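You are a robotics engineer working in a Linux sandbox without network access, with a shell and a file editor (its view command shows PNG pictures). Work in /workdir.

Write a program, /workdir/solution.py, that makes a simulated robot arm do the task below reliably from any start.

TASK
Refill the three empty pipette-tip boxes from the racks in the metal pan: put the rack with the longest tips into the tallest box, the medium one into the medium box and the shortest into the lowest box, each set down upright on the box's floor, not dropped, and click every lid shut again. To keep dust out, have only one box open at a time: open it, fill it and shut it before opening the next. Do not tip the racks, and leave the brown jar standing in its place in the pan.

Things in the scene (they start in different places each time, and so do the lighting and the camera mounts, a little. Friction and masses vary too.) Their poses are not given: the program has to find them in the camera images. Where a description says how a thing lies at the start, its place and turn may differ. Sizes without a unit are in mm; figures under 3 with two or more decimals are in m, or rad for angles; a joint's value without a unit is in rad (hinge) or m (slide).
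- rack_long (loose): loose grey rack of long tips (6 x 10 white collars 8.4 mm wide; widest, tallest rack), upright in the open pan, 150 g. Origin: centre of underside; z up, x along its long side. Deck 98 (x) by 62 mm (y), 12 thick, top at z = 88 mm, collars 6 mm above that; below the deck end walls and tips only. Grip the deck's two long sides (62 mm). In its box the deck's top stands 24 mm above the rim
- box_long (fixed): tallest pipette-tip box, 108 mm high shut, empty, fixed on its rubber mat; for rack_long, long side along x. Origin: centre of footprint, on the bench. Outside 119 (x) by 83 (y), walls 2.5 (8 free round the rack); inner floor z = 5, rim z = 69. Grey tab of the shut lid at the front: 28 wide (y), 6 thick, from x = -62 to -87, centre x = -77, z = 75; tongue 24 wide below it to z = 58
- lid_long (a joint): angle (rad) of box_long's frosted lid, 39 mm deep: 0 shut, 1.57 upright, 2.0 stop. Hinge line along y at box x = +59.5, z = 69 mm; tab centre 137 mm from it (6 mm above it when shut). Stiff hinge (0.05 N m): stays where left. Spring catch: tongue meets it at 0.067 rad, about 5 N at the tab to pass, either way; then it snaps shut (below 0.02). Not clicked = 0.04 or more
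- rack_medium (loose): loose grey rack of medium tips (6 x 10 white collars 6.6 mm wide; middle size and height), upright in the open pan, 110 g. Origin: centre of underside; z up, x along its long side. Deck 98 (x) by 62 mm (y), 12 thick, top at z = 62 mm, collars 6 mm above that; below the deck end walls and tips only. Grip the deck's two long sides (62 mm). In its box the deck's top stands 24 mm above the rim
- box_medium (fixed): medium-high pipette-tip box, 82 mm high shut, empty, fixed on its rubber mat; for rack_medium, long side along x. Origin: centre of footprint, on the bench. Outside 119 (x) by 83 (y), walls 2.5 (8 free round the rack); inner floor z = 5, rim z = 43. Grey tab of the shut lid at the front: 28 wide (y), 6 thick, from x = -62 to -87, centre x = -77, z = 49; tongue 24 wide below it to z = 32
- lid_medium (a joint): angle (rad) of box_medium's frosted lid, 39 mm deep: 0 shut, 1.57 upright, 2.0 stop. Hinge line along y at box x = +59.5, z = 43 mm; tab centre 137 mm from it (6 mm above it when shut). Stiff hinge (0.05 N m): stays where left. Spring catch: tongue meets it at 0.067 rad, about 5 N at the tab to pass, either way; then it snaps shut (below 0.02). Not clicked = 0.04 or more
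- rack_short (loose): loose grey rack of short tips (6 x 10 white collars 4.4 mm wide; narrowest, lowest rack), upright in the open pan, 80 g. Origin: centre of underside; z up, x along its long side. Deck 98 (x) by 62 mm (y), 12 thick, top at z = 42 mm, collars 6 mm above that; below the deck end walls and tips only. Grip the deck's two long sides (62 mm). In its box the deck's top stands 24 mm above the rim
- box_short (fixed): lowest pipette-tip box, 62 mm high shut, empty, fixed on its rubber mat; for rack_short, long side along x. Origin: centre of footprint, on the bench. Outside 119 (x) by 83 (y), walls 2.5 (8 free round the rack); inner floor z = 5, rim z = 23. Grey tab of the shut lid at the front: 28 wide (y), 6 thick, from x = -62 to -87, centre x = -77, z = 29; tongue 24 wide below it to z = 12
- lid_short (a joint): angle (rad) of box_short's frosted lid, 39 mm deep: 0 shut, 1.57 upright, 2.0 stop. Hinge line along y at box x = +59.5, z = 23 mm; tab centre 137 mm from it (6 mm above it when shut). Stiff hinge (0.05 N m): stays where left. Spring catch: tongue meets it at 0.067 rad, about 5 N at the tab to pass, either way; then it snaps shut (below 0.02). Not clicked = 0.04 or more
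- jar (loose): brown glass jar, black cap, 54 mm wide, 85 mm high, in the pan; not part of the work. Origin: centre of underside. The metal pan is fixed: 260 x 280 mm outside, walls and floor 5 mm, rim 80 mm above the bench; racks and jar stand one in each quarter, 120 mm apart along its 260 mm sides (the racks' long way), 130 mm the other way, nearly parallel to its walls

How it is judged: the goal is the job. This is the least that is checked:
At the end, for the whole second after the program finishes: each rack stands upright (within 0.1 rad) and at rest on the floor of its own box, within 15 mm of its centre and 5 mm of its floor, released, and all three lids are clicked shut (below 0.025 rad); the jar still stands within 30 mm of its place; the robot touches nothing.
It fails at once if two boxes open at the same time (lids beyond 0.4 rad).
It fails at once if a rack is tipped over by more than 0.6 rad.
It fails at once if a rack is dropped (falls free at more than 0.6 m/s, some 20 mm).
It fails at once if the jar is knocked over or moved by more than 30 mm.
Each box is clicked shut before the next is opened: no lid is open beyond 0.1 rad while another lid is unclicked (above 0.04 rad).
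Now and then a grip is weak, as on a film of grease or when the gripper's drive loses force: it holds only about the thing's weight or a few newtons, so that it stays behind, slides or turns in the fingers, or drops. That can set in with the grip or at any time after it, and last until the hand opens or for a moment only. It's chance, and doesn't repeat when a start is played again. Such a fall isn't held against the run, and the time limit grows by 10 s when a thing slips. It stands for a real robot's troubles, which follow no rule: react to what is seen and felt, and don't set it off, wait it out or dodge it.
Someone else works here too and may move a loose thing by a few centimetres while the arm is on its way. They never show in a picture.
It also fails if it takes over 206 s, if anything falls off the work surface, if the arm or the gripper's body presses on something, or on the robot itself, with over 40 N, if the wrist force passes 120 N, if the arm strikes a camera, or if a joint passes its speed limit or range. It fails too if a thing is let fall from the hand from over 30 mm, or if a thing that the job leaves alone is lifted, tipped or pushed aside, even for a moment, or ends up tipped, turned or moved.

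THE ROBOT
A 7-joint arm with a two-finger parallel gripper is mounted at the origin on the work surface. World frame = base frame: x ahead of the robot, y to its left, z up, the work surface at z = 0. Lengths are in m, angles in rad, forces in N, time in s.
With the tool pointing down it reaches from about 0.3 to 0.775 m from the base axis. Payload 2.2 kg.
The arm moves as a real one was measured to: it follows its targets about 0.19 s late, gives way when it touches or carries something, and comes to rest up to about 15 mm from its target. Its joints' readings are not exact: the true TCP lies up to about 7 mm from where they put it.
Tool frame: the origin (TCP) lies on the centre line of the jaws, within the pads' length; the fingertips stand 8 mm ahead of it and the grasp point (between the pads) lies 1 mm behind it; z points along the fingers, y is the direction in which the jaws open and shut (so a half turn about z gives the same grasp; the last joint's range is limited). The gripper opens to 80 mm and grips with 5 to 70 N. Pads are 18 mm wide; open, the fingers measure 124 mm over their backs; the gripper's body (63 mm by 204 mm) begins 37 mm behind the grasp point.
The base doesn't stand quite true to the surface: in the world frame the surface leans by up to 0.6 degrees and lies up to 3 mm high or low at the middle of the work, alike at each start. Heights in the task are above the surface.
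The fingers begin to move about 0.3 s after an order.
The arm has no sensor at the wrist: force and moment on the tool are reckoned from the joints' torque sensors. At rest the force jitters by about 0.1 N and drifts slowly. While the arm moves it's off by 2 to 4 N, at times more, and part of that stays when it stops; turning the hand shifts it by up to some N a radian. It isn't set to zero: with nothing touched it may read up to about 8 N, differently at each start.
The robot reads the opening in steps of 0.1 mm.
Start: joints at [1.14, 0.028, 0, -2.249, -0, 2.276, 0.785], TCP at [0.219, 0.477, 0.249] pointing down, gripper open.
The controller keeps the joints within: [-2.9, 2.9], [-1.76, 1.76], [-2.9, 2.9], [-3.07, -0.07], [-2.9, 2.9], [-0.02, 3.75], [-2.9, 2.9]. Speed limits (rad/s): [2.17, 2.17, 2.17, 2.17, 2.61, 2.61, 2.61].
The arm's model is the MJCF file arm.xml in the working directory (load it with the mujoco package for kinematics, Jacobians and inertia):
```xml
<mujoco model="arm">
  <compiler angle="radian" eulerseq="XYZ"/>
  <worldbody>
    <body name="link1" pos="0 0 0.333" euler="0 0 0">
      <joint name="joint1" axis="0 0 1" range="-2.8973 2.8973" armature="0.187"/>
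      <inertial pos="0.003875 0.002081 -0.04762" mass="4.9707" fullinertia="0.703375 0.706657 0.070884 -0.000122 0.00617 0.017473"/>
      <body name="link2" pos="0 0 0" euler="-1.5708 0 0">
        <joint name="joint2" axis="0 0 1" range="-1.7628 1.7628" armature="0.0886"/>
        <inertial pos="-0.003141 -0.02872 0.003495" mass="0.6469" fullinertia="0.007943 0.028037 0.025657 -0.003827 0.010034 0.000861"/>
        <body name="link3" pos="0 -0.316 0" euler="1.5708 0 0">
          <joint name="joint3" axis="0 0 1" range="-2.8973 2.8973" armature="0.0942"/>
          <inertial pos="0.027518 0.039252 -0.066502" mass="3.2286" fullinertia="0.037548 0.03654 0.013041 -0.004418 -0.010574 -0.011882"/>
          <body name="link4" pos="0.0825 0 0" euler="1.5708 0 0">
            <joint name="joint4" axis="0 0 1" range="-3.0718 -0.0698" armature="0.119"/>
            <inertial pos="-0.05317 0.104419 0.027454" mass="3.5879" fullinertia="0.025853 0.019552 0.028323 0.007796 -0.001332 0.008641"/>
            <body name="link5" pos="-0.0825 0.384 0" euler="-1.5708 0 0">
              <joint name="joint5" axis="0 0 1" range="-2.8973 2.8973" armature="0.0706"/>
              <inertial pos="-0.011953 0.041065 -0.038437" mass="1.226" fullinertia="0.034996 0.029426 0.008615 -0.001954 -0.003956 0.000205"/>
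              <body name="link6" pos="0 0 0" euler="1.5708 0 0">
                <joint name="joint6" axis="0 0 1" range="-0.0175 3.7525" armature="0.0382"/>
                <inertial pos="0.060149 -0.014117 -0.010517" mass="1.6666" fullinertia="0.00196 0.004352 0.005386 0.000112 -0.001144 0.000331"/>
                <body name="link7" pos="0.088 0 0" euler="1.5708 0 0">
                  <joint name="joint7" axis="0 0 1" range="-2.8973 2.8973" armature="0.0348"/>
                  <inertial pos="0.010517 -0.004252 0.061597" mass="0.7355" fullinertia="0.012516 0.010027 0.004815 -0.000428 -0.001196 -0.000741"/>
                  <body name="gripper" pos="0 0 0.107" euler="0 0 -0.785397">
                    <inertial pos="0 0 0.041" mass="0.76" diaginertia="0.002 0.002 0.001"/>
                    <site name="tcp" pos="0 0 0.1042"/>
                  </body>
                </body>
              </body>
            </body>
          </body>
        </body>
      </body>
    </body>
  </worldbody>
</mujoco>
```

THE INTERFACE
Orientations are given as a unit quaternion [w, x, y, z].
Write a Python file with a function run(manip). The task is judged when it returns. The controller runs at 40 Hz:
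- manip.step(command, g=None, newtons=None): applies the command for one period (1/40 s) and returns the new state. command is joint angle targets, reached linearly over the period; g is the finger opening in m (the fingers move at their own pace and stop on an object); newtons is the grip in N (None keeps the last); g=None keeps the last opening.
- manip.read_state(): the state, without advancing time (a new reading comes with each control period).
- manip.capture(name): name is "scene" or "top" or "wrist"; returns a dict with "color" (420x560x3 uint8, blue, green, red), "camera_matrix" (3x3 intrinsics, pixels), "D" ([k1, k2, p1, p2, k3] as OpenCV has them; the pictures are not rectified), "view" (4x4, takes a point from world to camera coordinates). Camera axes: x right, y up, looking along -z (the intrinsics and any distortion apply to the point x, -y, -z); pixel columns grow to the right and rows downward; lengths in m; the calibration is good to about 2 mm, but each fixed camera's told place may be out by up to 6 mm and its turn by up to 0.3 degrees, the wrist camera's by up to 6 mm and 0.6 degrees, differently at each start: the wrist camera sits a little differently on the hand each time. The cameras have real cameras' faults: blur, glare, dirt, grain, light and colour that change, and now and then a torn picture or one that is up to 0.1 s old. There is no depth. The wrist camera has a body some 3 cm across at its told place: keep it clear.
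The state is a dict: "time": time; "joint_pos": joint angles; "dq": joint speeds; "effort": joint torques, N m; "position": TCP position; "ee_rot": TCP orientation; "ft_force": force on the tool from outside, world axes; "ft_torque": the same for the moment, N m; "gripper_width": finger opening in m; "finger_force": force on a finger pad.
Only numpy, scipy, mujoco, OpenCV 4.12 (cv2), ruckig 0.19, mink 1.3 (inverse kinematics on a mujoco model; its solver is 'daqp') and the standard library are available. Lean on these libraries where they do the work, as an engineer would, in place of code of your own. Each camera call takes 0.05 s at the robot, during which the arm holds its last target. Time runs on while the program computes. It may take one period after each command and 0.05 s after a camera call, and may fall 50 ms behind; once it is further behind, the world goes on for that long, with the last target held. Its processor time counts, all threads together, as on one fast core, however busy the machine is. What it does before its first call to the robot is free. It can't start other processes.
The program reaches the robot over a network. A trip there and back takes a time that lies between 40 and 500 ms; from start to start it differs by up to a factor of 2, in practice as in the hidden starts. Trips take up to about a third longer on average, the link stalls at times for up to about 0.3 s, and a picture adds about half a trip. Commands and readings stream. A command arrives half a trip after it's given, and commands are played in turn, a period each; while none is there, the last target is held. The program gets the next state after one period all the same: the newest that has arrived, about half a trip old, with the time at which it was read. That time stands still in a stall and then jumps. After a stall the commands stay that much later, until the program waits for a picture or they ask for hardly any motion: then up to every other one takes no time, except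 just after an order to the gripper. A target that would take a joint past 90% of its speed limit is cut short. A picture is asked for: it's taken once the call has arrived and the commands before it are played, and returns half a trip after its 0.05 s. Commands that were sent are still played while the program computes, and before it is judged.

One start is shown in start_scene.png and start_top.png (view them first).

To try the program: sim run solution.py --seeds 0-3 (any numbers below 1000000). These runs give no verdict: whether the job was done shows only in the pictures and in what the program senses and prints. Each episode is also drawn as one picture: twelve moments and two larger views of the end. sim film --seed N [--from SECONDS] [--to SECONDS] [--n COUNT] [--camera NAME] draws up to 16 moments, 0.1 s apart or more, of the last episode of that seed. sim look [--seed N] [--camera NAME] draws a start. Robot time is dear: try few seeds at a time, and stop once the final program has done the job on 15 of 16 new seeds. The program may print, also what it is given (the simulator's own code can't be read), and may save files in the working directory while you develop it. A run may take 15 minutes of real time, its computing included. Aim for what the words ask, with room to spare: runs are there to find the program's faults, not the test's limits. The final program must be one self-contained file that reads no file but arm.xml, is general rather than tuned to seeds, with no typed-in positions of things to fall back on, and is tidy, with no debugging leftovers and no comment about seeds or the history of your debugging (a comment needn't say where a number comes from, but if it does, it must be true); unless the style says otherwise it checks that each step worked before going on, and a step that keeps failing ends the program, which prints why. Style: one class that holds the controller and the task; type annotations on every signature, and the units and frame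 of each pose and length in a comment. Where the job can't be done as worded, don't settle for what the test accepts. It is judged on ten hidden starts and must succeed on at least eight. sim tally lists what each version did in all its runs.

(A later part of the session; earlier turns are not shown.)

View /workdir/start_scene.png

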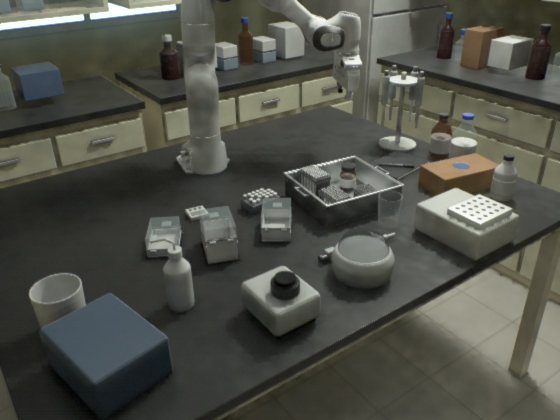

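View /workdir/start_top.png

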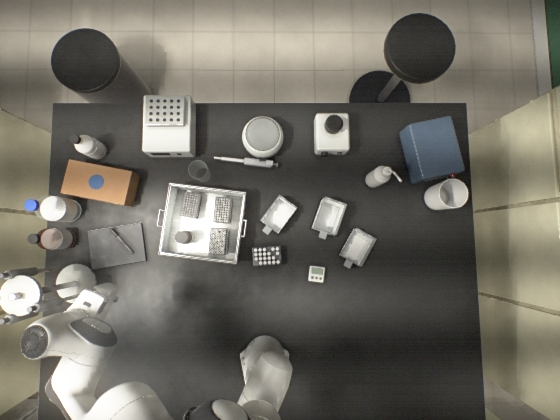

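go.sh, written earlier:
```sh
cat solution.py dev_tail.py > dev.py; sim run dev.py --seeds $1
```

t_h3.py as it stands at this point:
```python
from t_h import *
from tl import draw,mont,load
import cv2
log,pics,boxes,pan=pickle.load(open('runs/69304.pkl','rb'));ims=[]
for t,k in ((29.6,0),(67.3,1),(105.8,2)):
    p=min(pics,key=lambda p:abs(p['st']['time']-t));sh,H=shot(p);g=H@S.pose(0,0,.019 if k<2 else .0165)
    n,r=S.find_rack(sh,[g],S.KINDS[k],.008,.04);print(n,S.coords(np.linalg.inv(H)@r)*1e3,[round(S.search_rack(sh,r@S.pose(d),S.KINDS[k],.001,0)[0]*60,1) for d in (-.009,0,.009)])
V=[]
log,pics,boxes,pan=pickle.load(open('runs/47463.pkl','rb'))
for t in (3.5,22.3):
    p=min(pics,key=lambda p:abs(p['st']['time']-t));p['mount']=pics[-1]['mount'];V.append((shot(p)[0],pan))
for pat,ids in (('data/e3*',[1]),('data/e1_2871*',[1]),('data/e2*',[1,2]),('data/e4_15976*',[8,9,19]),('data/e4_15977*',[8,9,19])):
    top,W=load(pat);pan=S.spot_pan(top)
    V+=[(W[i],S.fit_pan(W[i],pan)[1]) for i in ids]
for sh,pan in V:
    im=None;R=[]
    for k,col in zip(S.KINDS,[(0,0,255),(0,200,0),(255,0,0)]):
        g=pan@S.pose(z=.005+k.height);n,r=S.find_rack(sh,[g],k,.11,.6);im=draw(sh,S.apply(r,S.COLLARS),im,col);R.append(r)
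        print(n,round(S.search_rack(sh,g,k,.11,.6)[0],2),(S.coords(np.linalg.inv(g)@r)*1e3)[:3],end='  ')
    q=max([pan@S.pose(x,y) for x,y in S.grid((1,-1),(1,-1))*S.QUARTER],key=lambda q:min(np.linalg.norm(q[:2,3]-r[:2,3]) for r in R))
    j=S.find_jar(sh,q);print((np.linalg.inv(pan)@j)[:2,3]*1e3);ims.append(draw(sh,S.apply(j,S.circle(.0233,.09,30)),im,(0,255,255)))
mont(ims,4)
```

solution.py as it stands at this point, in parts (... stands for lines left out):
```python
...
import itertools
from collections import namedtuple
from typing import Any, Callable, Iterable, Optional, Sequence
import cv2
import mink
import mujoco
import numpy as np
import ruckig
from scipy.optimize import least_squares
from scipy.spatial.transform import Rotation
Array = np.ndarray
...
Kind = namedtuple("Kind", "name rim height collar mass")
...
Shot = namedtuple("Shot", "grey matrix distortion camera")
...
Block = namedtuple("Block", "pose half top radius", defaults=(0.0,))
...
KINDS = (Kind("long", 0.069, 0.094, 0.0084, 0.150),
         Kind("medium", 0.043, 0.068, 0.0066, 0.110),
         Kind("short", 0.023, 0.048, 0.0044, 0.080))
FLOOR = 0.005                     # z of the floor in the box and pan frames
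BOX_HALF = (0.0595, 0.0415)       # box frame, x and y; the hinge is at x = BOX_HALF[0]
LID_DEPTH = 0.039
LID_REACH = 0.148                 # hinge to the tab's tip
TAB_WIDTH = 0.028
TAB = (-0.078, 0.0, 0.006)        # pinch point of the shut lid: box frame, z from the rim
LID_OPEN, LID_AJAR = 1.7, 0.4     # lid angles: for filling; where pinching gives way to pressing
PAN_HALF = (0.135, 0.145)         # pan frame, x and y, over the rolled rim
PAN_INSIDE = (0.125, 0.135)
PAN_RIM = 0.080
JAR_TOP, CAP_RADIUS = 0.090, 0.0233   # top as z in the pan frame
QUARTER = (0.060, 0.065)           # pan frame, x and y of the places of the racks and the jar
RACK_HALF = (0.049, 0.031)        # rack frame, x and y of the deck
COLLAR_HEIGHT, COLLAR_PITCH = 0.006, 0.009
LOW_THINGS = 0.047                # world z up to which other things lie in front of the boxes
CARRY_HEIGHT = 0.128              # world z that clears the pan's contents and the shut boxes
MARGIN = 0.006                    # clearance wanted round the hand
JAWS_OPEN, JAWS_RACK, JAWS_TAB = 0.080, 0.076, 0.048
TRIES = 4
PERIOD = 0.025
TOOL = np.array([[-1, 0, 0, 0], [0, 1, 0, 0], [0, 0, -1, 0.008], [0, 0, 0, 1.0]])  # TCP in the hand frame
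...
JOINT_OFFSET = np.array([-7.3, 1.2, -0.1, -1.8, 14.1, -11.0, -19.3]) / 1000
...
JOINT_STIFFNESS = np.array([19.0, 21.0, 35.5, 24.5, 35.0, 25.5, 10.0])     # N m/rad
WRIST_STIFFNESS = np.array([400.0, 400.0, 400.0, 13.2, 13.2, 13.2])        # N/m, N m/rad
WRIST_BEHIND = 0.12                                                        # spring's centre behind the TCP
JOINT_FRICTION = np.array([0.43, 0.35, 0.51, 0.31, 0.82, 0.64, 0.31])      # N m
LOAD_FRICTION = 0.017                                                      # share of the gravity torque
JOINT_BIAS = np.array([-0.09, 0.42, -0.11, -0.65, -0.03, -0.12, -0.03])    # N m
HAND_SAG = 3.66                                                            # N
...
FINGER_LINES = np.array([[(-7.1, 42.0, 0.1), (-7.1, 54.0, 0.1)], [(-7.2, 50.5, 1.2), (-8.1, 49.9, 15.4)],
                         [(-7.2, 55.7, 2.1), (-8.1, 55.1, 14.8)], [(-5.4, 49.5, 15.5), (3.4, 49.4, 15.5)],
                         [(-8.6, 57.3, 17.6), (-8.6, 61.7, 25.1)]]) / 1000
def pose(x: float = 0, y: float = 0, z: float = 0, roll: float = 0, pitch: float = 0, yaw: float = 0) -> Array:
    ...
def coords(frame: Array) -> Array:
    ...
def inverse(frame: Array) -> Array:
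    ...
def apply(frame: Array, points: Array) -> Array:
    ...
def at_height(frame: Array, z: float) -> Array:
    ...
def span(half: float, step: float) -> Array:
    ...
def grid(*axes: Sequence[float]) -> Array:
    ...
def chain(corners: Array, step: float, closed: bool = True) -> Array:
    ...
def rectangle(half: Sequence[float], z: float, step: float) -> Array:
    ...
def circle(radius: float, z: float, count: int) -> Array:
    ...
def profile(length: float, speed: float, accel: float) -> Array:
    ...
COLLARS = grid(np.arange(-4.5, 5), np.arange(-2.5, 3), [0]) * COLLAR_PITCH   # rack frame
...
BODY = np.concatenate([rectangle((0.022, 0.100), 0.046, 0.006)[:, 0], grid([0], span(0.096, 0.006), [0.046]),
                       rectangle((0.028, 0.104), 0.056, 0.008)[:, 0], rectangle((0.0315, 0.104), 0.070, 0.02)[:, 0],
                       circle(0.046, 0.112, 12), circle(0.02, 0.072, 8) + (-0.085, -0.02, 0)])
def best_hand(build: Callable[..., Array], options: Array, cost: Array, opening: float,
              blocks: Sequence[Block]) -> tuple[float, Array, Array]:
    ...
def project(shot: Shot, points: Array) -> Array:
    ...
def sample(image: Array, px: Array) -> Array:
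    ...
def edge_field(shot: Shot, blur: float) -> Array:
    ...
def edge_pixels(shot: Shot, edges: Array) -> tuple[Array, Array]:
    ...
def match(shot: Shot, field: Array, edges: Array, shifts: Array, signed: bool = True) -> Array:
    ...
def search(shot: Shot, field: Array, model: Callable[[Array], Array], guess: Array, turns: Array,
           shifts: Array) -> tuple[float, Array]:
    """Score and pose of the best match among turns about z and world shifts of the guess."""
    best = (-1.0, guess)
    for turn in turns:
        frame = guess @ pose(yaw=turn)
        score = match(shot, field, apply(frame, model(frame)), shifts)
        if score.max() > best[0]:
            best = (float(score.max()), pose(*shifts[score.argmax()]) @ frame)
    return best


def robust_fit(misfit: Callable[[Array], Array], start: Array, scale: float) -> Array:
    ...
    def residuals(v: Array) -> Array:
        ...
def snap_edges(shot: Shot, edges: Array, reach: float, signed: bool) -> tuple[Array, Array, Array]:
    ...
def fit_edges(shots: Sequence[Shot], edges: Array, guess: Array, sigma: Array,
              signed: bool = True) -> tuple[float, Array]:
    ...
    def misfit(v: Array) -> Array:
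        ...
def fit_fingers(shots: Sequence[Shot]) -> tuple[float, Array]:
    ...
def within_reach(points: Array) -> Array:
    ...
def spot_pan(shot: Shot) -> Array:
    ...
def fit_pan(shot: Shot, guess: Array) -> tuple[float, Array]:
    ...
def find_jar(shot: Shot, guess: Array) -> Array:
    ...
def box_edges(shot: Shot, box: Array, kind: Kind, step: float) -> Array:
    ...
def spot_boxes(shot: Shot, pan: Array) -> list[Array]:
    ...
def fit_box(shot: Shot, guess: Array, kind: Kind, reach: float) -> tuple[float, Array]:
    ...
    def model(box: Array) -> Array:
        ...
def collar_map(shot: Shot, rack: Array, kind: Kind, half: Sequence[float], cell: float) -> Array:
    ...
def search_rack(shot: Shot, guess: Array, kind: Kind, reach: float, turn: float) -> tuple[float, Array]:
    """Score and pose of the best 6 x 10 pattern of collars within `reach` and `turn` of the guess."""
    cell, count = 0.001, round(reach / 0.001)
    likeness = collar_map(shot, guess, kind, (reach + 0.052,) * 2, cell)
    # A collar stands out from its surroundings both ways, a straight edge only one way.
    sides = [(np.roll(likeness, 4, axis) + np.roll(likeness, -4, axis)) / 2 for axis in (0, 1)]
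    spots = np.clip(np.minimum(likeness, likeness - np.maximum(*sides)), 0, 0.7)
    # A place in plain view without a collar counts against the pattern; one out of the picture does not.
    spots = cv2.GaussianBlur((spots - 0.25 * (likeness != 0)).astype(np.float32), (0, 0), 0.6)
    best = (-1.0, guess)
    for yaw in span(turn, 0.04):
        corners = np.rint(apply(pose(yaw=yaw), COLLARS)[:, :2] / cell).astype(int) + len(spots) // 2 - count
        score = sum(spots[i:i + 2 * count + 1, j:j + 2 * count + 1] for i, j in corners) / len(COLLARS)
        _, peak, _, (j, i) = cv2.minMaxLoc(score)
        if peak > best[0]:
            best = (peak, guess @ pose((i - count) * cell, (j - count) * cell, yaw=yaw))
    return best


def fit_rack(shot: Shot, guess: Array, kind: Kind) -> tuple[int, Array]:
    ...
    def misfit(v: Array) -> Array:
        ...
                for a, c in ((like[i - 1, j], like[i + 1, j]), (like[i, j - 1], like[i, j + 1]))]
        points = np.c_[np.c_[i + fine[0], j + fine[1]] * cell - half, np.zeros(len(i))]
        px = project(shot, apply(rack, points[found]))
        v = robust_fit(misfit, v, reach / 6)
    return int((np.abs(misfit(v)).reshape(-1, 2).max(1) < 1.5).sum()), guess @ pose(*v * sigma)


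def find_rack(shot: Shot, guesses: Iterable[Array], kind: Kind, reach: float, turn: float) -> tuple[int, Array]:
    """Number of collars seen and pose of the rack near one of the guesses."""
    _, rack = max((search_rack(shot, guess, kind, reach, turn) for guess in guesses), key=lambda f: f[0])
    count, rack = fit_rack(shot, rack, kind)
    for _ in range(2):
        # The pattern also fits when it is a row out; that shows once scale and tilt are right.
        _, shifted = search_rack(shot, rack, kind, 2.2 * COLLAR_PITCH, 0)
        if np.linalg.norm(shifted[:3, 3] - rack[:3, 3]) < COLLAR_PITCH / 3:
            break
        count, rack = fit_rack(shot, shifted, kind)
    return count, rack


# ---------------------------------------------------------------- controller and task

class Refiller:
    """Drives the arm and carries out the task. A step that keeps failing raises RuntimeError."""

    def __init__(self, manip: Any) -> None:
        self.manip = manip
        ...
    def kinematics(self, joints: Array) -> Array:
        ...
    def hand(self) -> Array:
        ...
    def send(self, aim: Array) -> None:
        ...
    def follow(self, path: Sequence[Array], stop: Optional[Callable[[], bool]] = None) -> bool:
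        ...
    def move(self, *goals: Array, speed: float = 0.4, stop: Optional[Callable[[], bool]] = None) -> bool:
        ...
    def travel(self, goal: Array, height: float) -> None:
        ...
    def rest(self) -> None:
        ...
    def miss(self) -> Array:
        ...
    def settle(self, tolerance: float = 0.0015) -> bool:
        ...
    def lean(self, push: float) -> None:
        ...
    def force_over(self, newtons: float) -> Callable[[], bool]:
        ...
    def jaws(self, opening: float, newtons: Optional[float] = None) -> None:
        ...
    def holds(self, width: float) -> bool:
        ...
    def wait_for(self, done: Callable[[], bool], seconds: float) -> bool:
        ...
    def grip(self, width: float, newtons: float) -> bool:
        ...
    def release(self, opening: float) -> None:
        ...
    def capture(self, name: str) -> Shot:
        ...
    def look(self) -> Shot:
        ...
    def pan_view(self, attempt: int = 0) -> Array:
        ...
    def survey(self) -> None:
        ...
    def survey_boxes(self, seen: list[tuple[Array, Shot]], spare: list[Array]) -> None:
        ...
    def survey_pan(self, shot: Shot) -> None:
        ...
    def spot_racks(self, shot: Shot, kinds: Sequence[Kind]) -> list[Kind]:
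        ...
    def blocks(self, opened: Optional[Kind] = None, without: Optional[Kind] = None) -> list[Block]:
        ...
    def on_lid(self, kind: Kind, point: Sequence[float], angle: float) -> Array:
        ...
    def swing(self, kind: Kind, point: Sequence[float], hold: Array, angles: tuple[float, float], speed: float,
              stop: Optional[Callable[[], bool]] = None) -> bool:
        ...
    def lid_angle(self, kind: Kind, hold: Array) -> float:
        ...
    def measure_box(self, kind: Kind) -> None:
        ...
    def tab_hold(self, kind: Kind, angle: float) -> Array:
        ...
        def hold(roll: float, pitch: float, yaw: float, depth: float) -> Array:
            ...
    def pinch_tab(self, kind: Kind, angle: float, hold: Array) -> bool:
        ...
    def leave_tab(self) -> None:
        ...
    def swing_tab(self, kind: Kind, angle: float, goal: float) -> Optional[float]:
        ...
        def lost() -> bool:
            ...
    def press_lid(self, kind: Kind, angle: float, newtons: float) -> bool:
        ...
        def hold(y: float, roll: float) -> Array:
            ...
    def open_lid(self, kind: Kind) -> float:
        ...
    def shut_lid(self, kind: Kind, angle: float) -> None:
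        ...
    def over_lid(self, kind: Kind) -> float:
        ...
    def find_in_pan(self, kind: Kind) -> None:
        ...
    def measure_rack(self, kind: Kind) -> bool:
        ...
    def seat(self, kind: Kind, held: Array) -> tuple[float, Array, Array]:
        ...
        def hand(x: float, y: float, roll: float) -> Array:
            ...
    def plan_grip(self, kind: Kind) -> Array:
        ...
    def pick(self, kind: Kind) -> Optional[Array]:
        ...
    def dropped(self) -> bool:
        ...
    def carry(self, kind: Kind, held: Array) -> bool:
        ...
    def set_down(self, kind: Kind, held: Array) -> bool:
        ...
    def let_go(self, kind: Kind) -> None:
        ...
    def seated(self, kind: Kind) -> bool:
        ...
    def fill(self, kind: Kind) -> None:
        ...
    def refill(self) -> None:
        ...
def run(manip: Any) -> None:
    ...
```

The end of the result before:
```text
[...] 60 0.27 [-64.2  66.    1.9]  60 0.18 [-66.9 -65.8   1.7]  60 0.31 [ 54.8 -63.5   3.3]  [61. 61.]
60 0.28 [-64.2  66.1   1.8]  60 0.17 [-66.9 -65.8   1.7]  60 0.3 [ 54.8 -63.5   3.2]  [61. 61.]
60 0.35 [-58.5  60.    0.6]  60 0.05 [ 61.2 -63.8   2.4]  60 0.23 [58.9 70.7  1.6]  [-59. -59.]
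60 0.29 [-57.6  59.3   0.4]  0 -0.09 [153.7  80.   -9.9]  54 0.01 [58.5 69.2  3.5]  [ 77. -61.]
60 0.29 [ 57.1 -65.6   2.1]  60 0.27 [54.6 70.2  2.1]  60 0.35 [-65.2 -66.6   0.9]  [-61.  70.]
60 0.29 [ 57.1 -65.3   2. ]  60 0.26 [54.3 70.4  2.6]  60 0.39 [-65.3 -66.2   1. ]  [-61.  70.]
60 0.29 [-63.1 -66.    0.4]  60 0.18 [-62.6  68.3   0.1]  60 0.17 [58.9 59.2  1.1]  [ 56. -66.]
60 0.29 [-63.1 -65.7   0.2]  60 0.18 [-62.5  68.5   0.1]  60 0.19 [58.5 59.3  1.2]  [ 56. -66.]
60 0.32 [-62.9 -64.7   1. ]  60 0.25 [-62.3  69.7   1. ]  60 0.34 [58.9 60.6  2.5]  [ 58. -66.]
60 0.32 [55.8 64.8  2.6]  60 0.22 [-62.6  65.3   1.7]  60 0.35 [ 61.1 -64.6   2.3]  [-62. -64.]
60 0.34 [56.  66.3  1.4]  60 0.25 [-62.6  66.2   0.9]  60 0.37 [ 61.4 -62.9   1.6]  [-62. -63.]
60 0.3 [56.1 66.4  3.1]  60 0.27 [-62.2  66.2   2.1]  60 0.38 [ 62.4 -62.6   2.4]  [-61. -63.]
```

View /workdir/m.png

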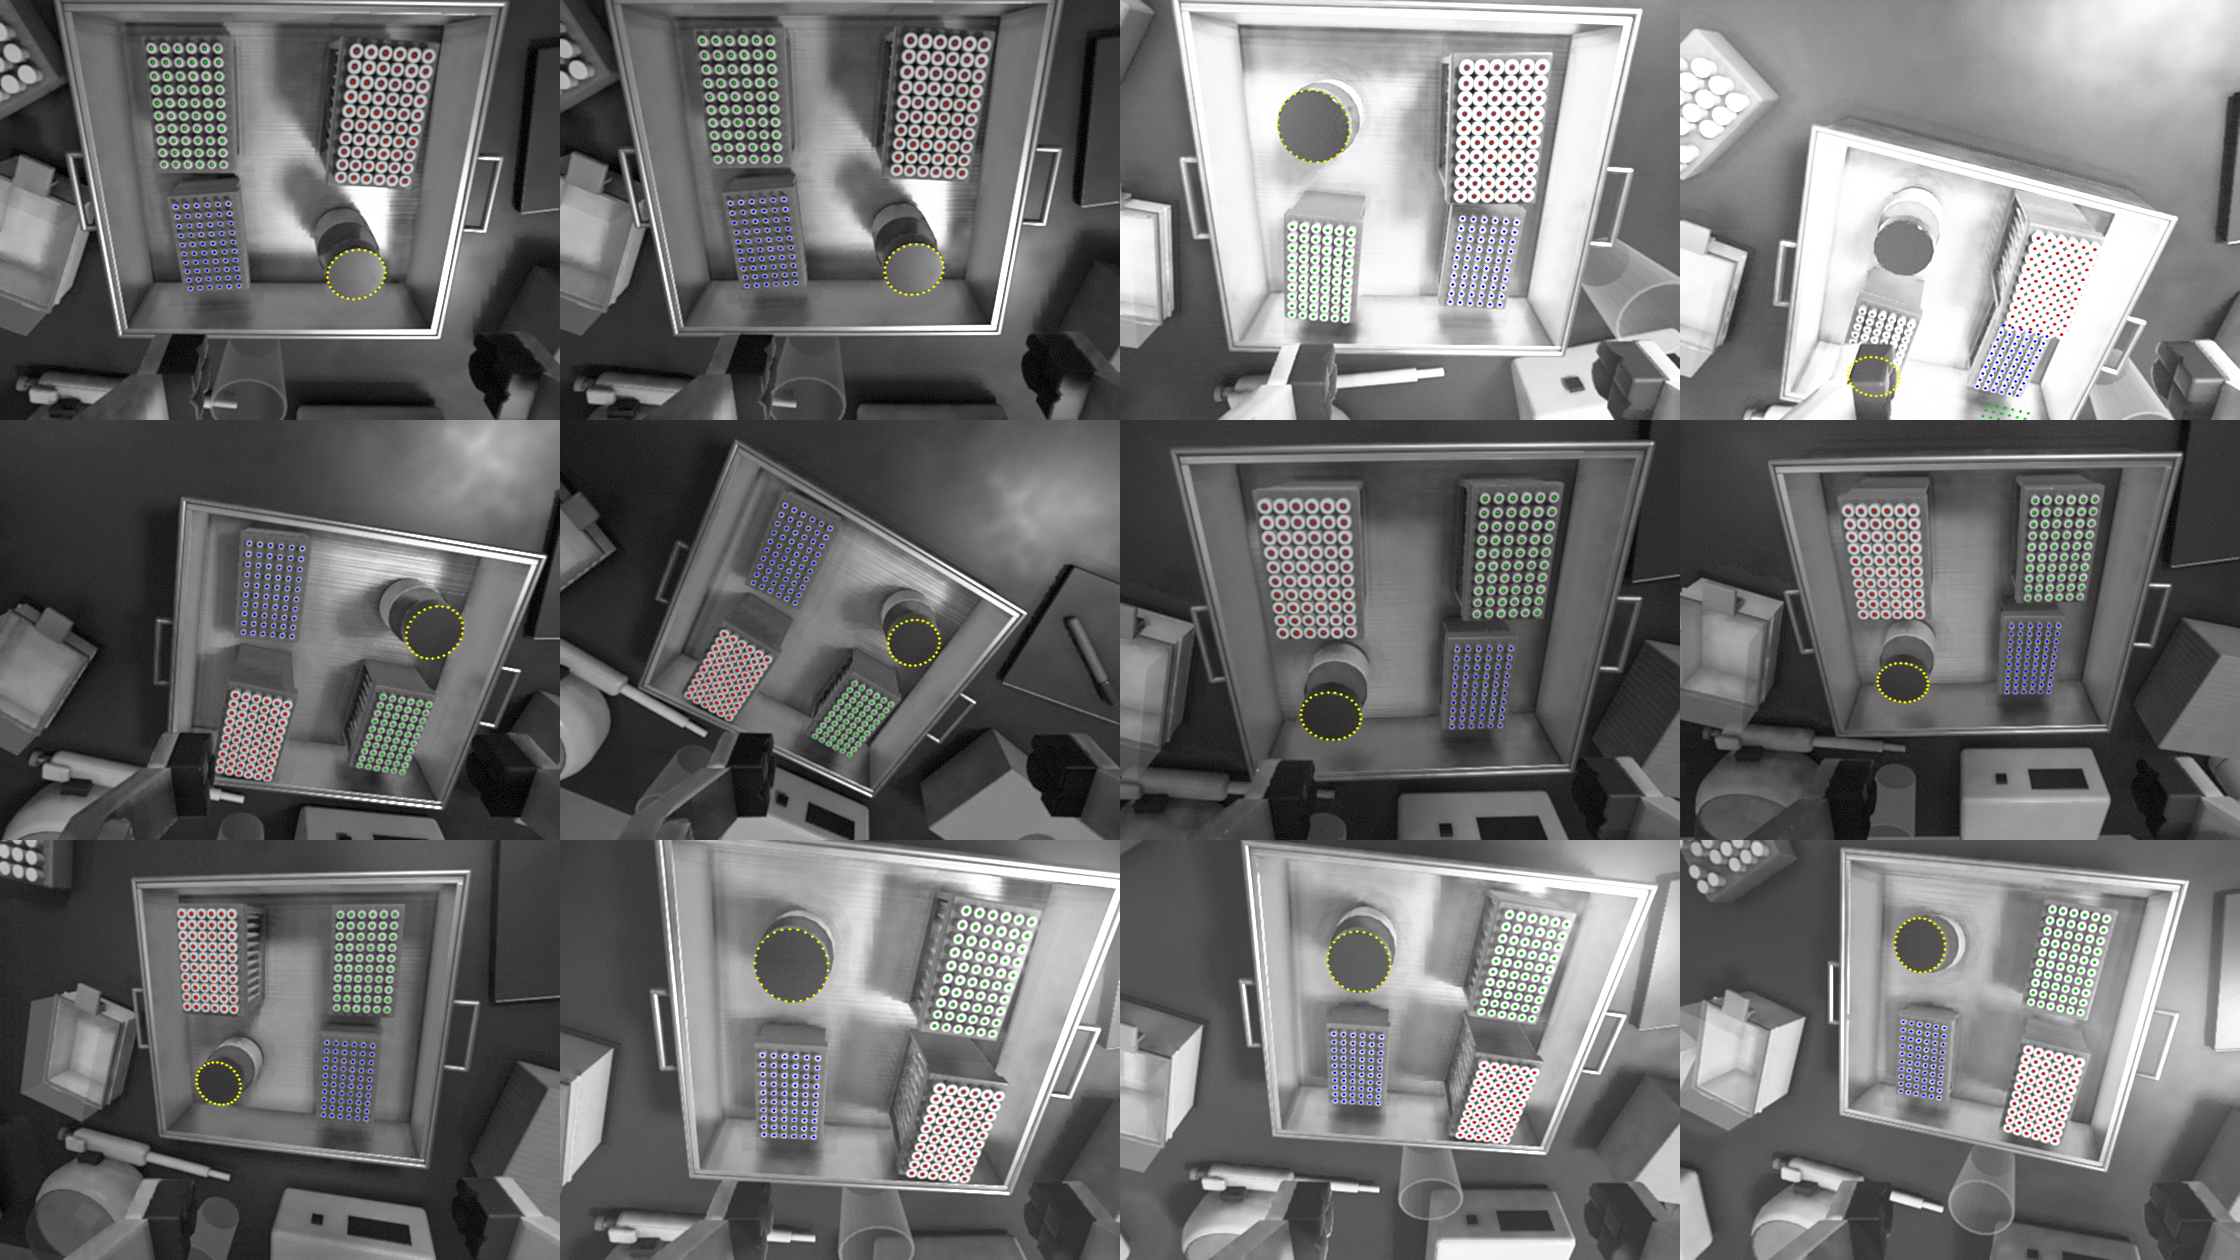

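```bash
cd /workdir; cat >> t_h3.py <<'E'
np.set_printoptions(precision=2)
def cells(sh,r,k):
    cell=.009/15;half=(7.5*.009,5.5*.009)
    like=S.collar_map(sh,r,k,(half[0]+.0001,half[1]+.0001),cell)
    pts=S.grid(np.arange(-6.5,7),np.arange(-4.5,5))*15+np.array(like.shape)//2
    l=like[tuple(np.rint(pts).astype(int).T)].reshape(14,10)
    sub=S.grid(S.span(.0042,.0006),S.span(.0042,.0006),[0])
    P=S.sample(sh.grey,S.project(sh,S.apply(r,S.grid(np.arange(-6.5,7),np.arange(-4.5,5),[0])[:,None]*.009+sub)))
    P=P-P.mean(1,keepdims=True);P/=np.sqrt((P**2).sum(1,keepdims=True)+16*225);m=P[l.ravel()>.6].mean(0);m/=np.linalg.norm(m)
    return l,(P@m).reshape(14,10)
log,pics,boxes,pan=pickle.load(open('runs/69304.pkl','rb'));X=[]
for t,k in ((29.6,0),(67.3,1),(105.8,2)):
    p=min(pics,key=lambda p:abs(p['st']['time']-t));sh,H=shot(p);g=H@S.pose(0,0,.019 if k<2 else .0165);X.append((sh,S.find_rack(sh,[g],S.KINDS[k],.008,.04)[1],S.KINDS[k]))
for sh,pan in (V[0],V[2],V[6]):
    for k in S.KINDS: X.append((sh,S.find_rack(sh,[pan@S.pose(z=.005+k.height)],k,.11,.6)[1],k))
for x in X:
    a,b=cells(*x)
    for m in (a,b): print(x[2].name[:3],m[:,2:8].mean(1)[[0,1,2,3,10,11,12,13]],m[2:7].mean(0)[[0,1,2,7,8,9]])
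E
python t_h3.py | tail -24
```

```text
lon [-0.06  0.18  0.74  0.74  0.    0.    0.    0.  ] [ 0.07 -0.01  0.72  0.74 -0.12 -0.01]
lon [-0.12  0.05  0.96  0.96  0.    0.    0.    0.  ] [-0.    0.09  0.96  0.95 -0.08  0.05]
med [-0.14  0.25  0.7   0.71  0.    0.    0.    0.  ] [ 0.13 -0.04  0.68  0.74 -0.02 -0.02]
med [-0.07  0.19  0.93  0.93  0.    0.    0.    0.  ] [ 0.11 -0.    0.89  0.94 -0.01  0.02]
sho [-0.01  0.37  0.73  0.7   0.    0.    0.    0.  ] [ 0.09 -0.01  0.7   0.71 -0.04  0.01]
sho [0.15 0.32 0.92 0.92 0.   0.   0.   0.  ] [0.13 0.06 0.9  0.9  0.01 0.03]
lon [-0.16  0.2   0.86  0.85  0.85  0.81  0.2   0.  ] [-0.05  0.25  0.87  0.83 -0.13 -0.02]
lon [-0.15  0.18  0.98  0.99  0.98  0.96  0.14  0.01] [-0.04  0.17  0.99  0.97 -0.1  -0.01]
med [ 0.11  0.14  0.86  0.87  0.88  0.81 -0.39  0.03] [ 0.04 -0.01  0.85  0.84 -0.15  0.03]
med [ 0.17  0.18  0.98  0.98  0.98  0.94 -0.39 -0.01] [-0.01  0.08  0.98  0.97 -0.06  0.09]
sho [ 0.17  0.22  0.84  0.82  0.86  0.84  0.04 -0.25] [ 0.23 -0.36  0.82  0.76 -0.11  0.04]
sho [ 0.28  0.39  0.96  0.96  0.95  0.92  0.05 -0.3 ] [ 0.14 -0.24  0.96  0.93 -0.06  0.08]
lon [-0.07  0.08  0.72  0.75  0.75  0.77  0.13  0.1 ] [ 0.03  0.15  0.76  0.72 -0.22  0.22]
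lon [0.07 0.07 0.95 0.98 0.98 0.98 0.2  0.06] [ 0.05  0.09  0.98  0.95 -0.02  0.15]
med [ 0.06 -0.03  0.69  0.73  0.7   0.76  0.01 -0.12] [ 0.11  0.26  0.69  0.69  0.13 -0.03]
med [ 0.04  0.21  0.97  0.98  0.97  0.91 -0.08 -0.16] [ 0.06  0.12  0.96  0.97  0.29 -0.02]
sho [ 0.04  0.03  0.85  0.84  0.76  0.75  0.19 -0.27] [-0.2   0.43  0.85  0.79 -0.18 -0.32]
sho [ 0.05  0.04  0.95  0.97  0.97  0.96  0.15 -0.19] [-0.21  0.65  0.96  0.93 -0.33 -0.46]
lon [-0.2   0.12  0.8   0.83  0.77  0.8  -0.1   0.01] [ 0.22 -0.1   0.82  0.82 -0.03  0.03]
lon [-0.13 -0.06  0.98  0.98  0.98  0.98 -0.02 -0.07] [ 0.04 -0.05  0.98  0.98 -0.11 -0.02]
med [-0.04  0.3   0.85  0.89  0.85  0.87 -0.06  0.14] [ 0.05  0.41  0.89  0.83 -0.53  0.23]
med [ 0.11  0.15  0.97  0.98  0.98  0.98 -0.01  0.03] [ 0.    0.46  0.98  0.96 -0.54  0.16]
sho [-0.16  0.4   0.81  0.81  0.76  0.81  0.02 -0.24] [-0.13  0.27  0.81  0.78  0.    0.04]
sho [-0.14  0.26  0.95  0.96  0.96  0.96  0.02 -0.18] [-0.14  0.47  0.97  0.94 -0.03  0.03]
```

```bash
cd /workdir; cat > ed.py <<'E'
s=open('solution.py').read()
def rep(a,b):
    global s
    assert s.count(a)==1,(s.count(a),a); s=s.replace(a,b); open('solution.py','w').write(s)
def between(a,b,new):
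    global s
    assert s.count(a)==1,(s.count(a),a)
    i=s.index(a);j=s.index(b,i);s=s[:i]+new+s[j:]; open('solution.py','w').write(s)
E
python - <<'E'
from ed import *
between("    # A collar stands out from","    best = (-1.0, guess)\n    for yaw",'''    # A place in plain view without a collar counts against the pattern; one out of the picture does not.
    spots = cv2.GaussianBlur((np.maximum(likeness, 0) ** 2 - 0.08 * (likeness != 0)).astype(np.float32), (0, 0), 0.7)
''')
between("def find_rack(","# ---------------------------------------------------------------- controller",'''def rows_out(shot: Shot, rack: Array, kind: Kind) -> Array:
    """Shift (x, y, rack frame) by whole rows that best covers the collars: the pattern also fits rows out."""
    likeness = collar_map(shot, rack, kind, np.array([8.5, 5.5]) * COLLAR_PITCH, COLLAR_PITCH / 14)[14:-1:14, 14:-1:14]
    votes = np.clip(likeness - 0.55, -0.15, 0.15) * (likeness != 0)
    return max(grid(range(-3, 4), range(-2, 3)),
               key=lambda s: votes[3 + s[0]:13 + s[0], 2 + s[1]:8 + s[1]].sum() - 0.1 * np.abs(s).sum()) * COLLAR_PITCH


def find_rack(shot: Shot, guesses: Iterable[Array], kind: Kind, reach: float, turn: float) -> tuple[int, Array]:
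    """Number of collars seen and pose of the rack near one of the guesses."""
    _, rack = max((search_rack(shot, guess, kind, reach, turn) for guess in guesses), key=lambda f: f[0])
    count, rack = fit_rack(shot, rack, kind)
    for _ in range(3):
        shift = rows_out(shot, rack, kind)
        if count == len(COLLARS) or count == 0:
            break
        before, (count, rack) = count, fit_rack(shot, rack @ pose(*shift), kind)
        if count <= before and not shift.any():
            break
    return count, rack


''')
rep('''        shift = rows_out(shot, rack, kind)
        if count == len(COLLARS) or count == 0:
            break
''','''        if count == 0:
            break
        shift = rows_out(shot, rack, kind)
        if count == len(COLLARS) and not shift.any():
            break
''')
E
python t_h3.py | head -15 | cut -c1-150; rm runs/*; cat > show.sh <<'E'
grep -v -e fit_box -e spot_ -e 'settle  -> True' -e 'grip  -> True' -e find_in_pan -e fit_pan runs/$1.txt | sed 's/ cpu.*//'
E
for s in 3 13 45 43; do sh go.sh $s > out_$s.txt & sleep 2; done; wait; cat out_*.txt
```

```text
30 [-0.7 -0.1 18.7 -2.9  1.3  0.3] [5.6, 5.7, 4.5]
30 [-0.4  0.1 19.2 -1.6 -0.1  1.3] [4.4, 4.5, 3.7]
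30 [-0.2 -0.2 16.  26.2  1.9 -0.5] [5.1, 5.1, 4.0]
60 0.29 [-64.2  66.    1.9]  60 0.26 [-66.9 -65.8   1.7]  60 0.38 [ 54.8 -63.5   3.3]  [61. 61.]
60 0.29 [-64.2  66.1   1.8]  60 0.26 [-66.9 -65.8   1.7]  60 0.38 [ 54.8 -63.5   3.2]  [61. 61.]
60 0.35 [-58.5  60.    0.6]  60 0.19 [ 61.2 -63.8   2.3]  60 0.38 [58.9 70.7  1.6]  [-59. -59.]
60 0.24 [-57.6  59.3   0.4]  53 0.11 [ 67.2  68.4 -15.9]  53 0.22 [66.9 68.5  4.2]  [ 77. -61.]
60 0.27 [ 57.1 -65.6   2.1]  60 0.37 [54.6 70.2  2.1]  60 0.42 [-65.2 -66.6   0.9]  [-61.  70.]
60 0.27 [ 57.1 -65.3   2. ]  60 0.38 [54.3 70.4  2.6]  60 0.48 [-65.3 -66.2   1. ]  [-61.  70.]
60 0.28 [-63.1 -66.    0.4]  60 0.26 [-62.6  68.3   0.1]  60 0.31 [58.9 59.2  1.1]  [ 56. -66.]
60 0.28 [-63.1 -65.7   0.2]  60 0.26 [-62.5  68.5   0.1]  60 0.36 [58.5 59.3  1.2]  [ 56. -66.]
60 0.32 [-62.9 -64.7   1. ]  60 0.32 [-62.3  69.7   1. ]  60 0.43 [58.9 60.6  2.5]  [ 58. -66.]
60 0.34 [55.8 64.8  2.6]  60 0.31 [-62.6  65.3   1.7]  60 0.43 [ 61.1 -64.6   2.3]  [-62. -64.]
60 0.35 [56.  66.3  1.4]  60 0.33 [-62.6  66.2   0.9]  60 0.49 [ 61.4 -62.9   1.6]  [-62. -63.]
60 0.31 [56.1 66.4  3.1]  60 0.35 [-62.2  66.2   2.1]  60 0.5 [ 62.4 -62.6   2.4]  [-61. -63.]
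seed 13: ran (139.14 s, 2.68 s of it while the program computed)
  peaks (forces smoothed over 0.04 s; joint_speed as a share of its limit): {'wrist_N': 37.18, 'joint_speed': 0.61}
  printed:
    long: the tab was missed or slipped, trying again
    long: box filled and shut at 59 s
    medium: box filled and shut at 98 s
    short: box filled and shut at 137 s
    tag 43118
seed 13 drawn, picture: /workdir/pics/film_14_13.png
1 run
seed 3: ran (130.82 s, 2.66 s of it while the program computed)
  peaks (forces smoothed over 0.04 s; joint_speed as a share of its limit): {'wrist_N': 40.98, 'joint_speed': 0.61}
  printed:
    long: box filled and shut at 48 s
    medium: box filled and shut at 84 s
    short: the lid is not shut yet, trying again
    short: box filled and shut at 128 s
    tag 47463
seed 3 drawn, picture: /workdir/pics/film_13_3.png
1 run
seed 43: ran (132.21 s, 3.31 s of it while the program computed)
  peaks (forces smoothed over 0.04 s; joint_speed as a share of its limit): {'wrist_N': 32.12, 'joint_speed': 0.6}
  printed:
    long: box filled and shut at 50 s
    medium: box filled and shut at 87 s
    short: the lid is not shut yet, trying again
    short: box filled and shut at 130 s
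    tag 60697
seed 43 drawn, picture: /workdir/pics/film_16_43.png
1 run
seed 45: ran (130.62 s, 3.34 s of it while the program computed)
  peaks (forces smoothed over 0.04 s; joint_speed as a share of its limit): {'wrist_N': 36.19, 'joint_speed': 0.62}
  printed:
    long: box filled and shut at 50 s
    medium: box filled and shut at 90 s
    short: box filled and shut at 128 s
    tag 45384
seed 45 drawn, picture: /workdir/pics/film_15_45.png
1 run
```

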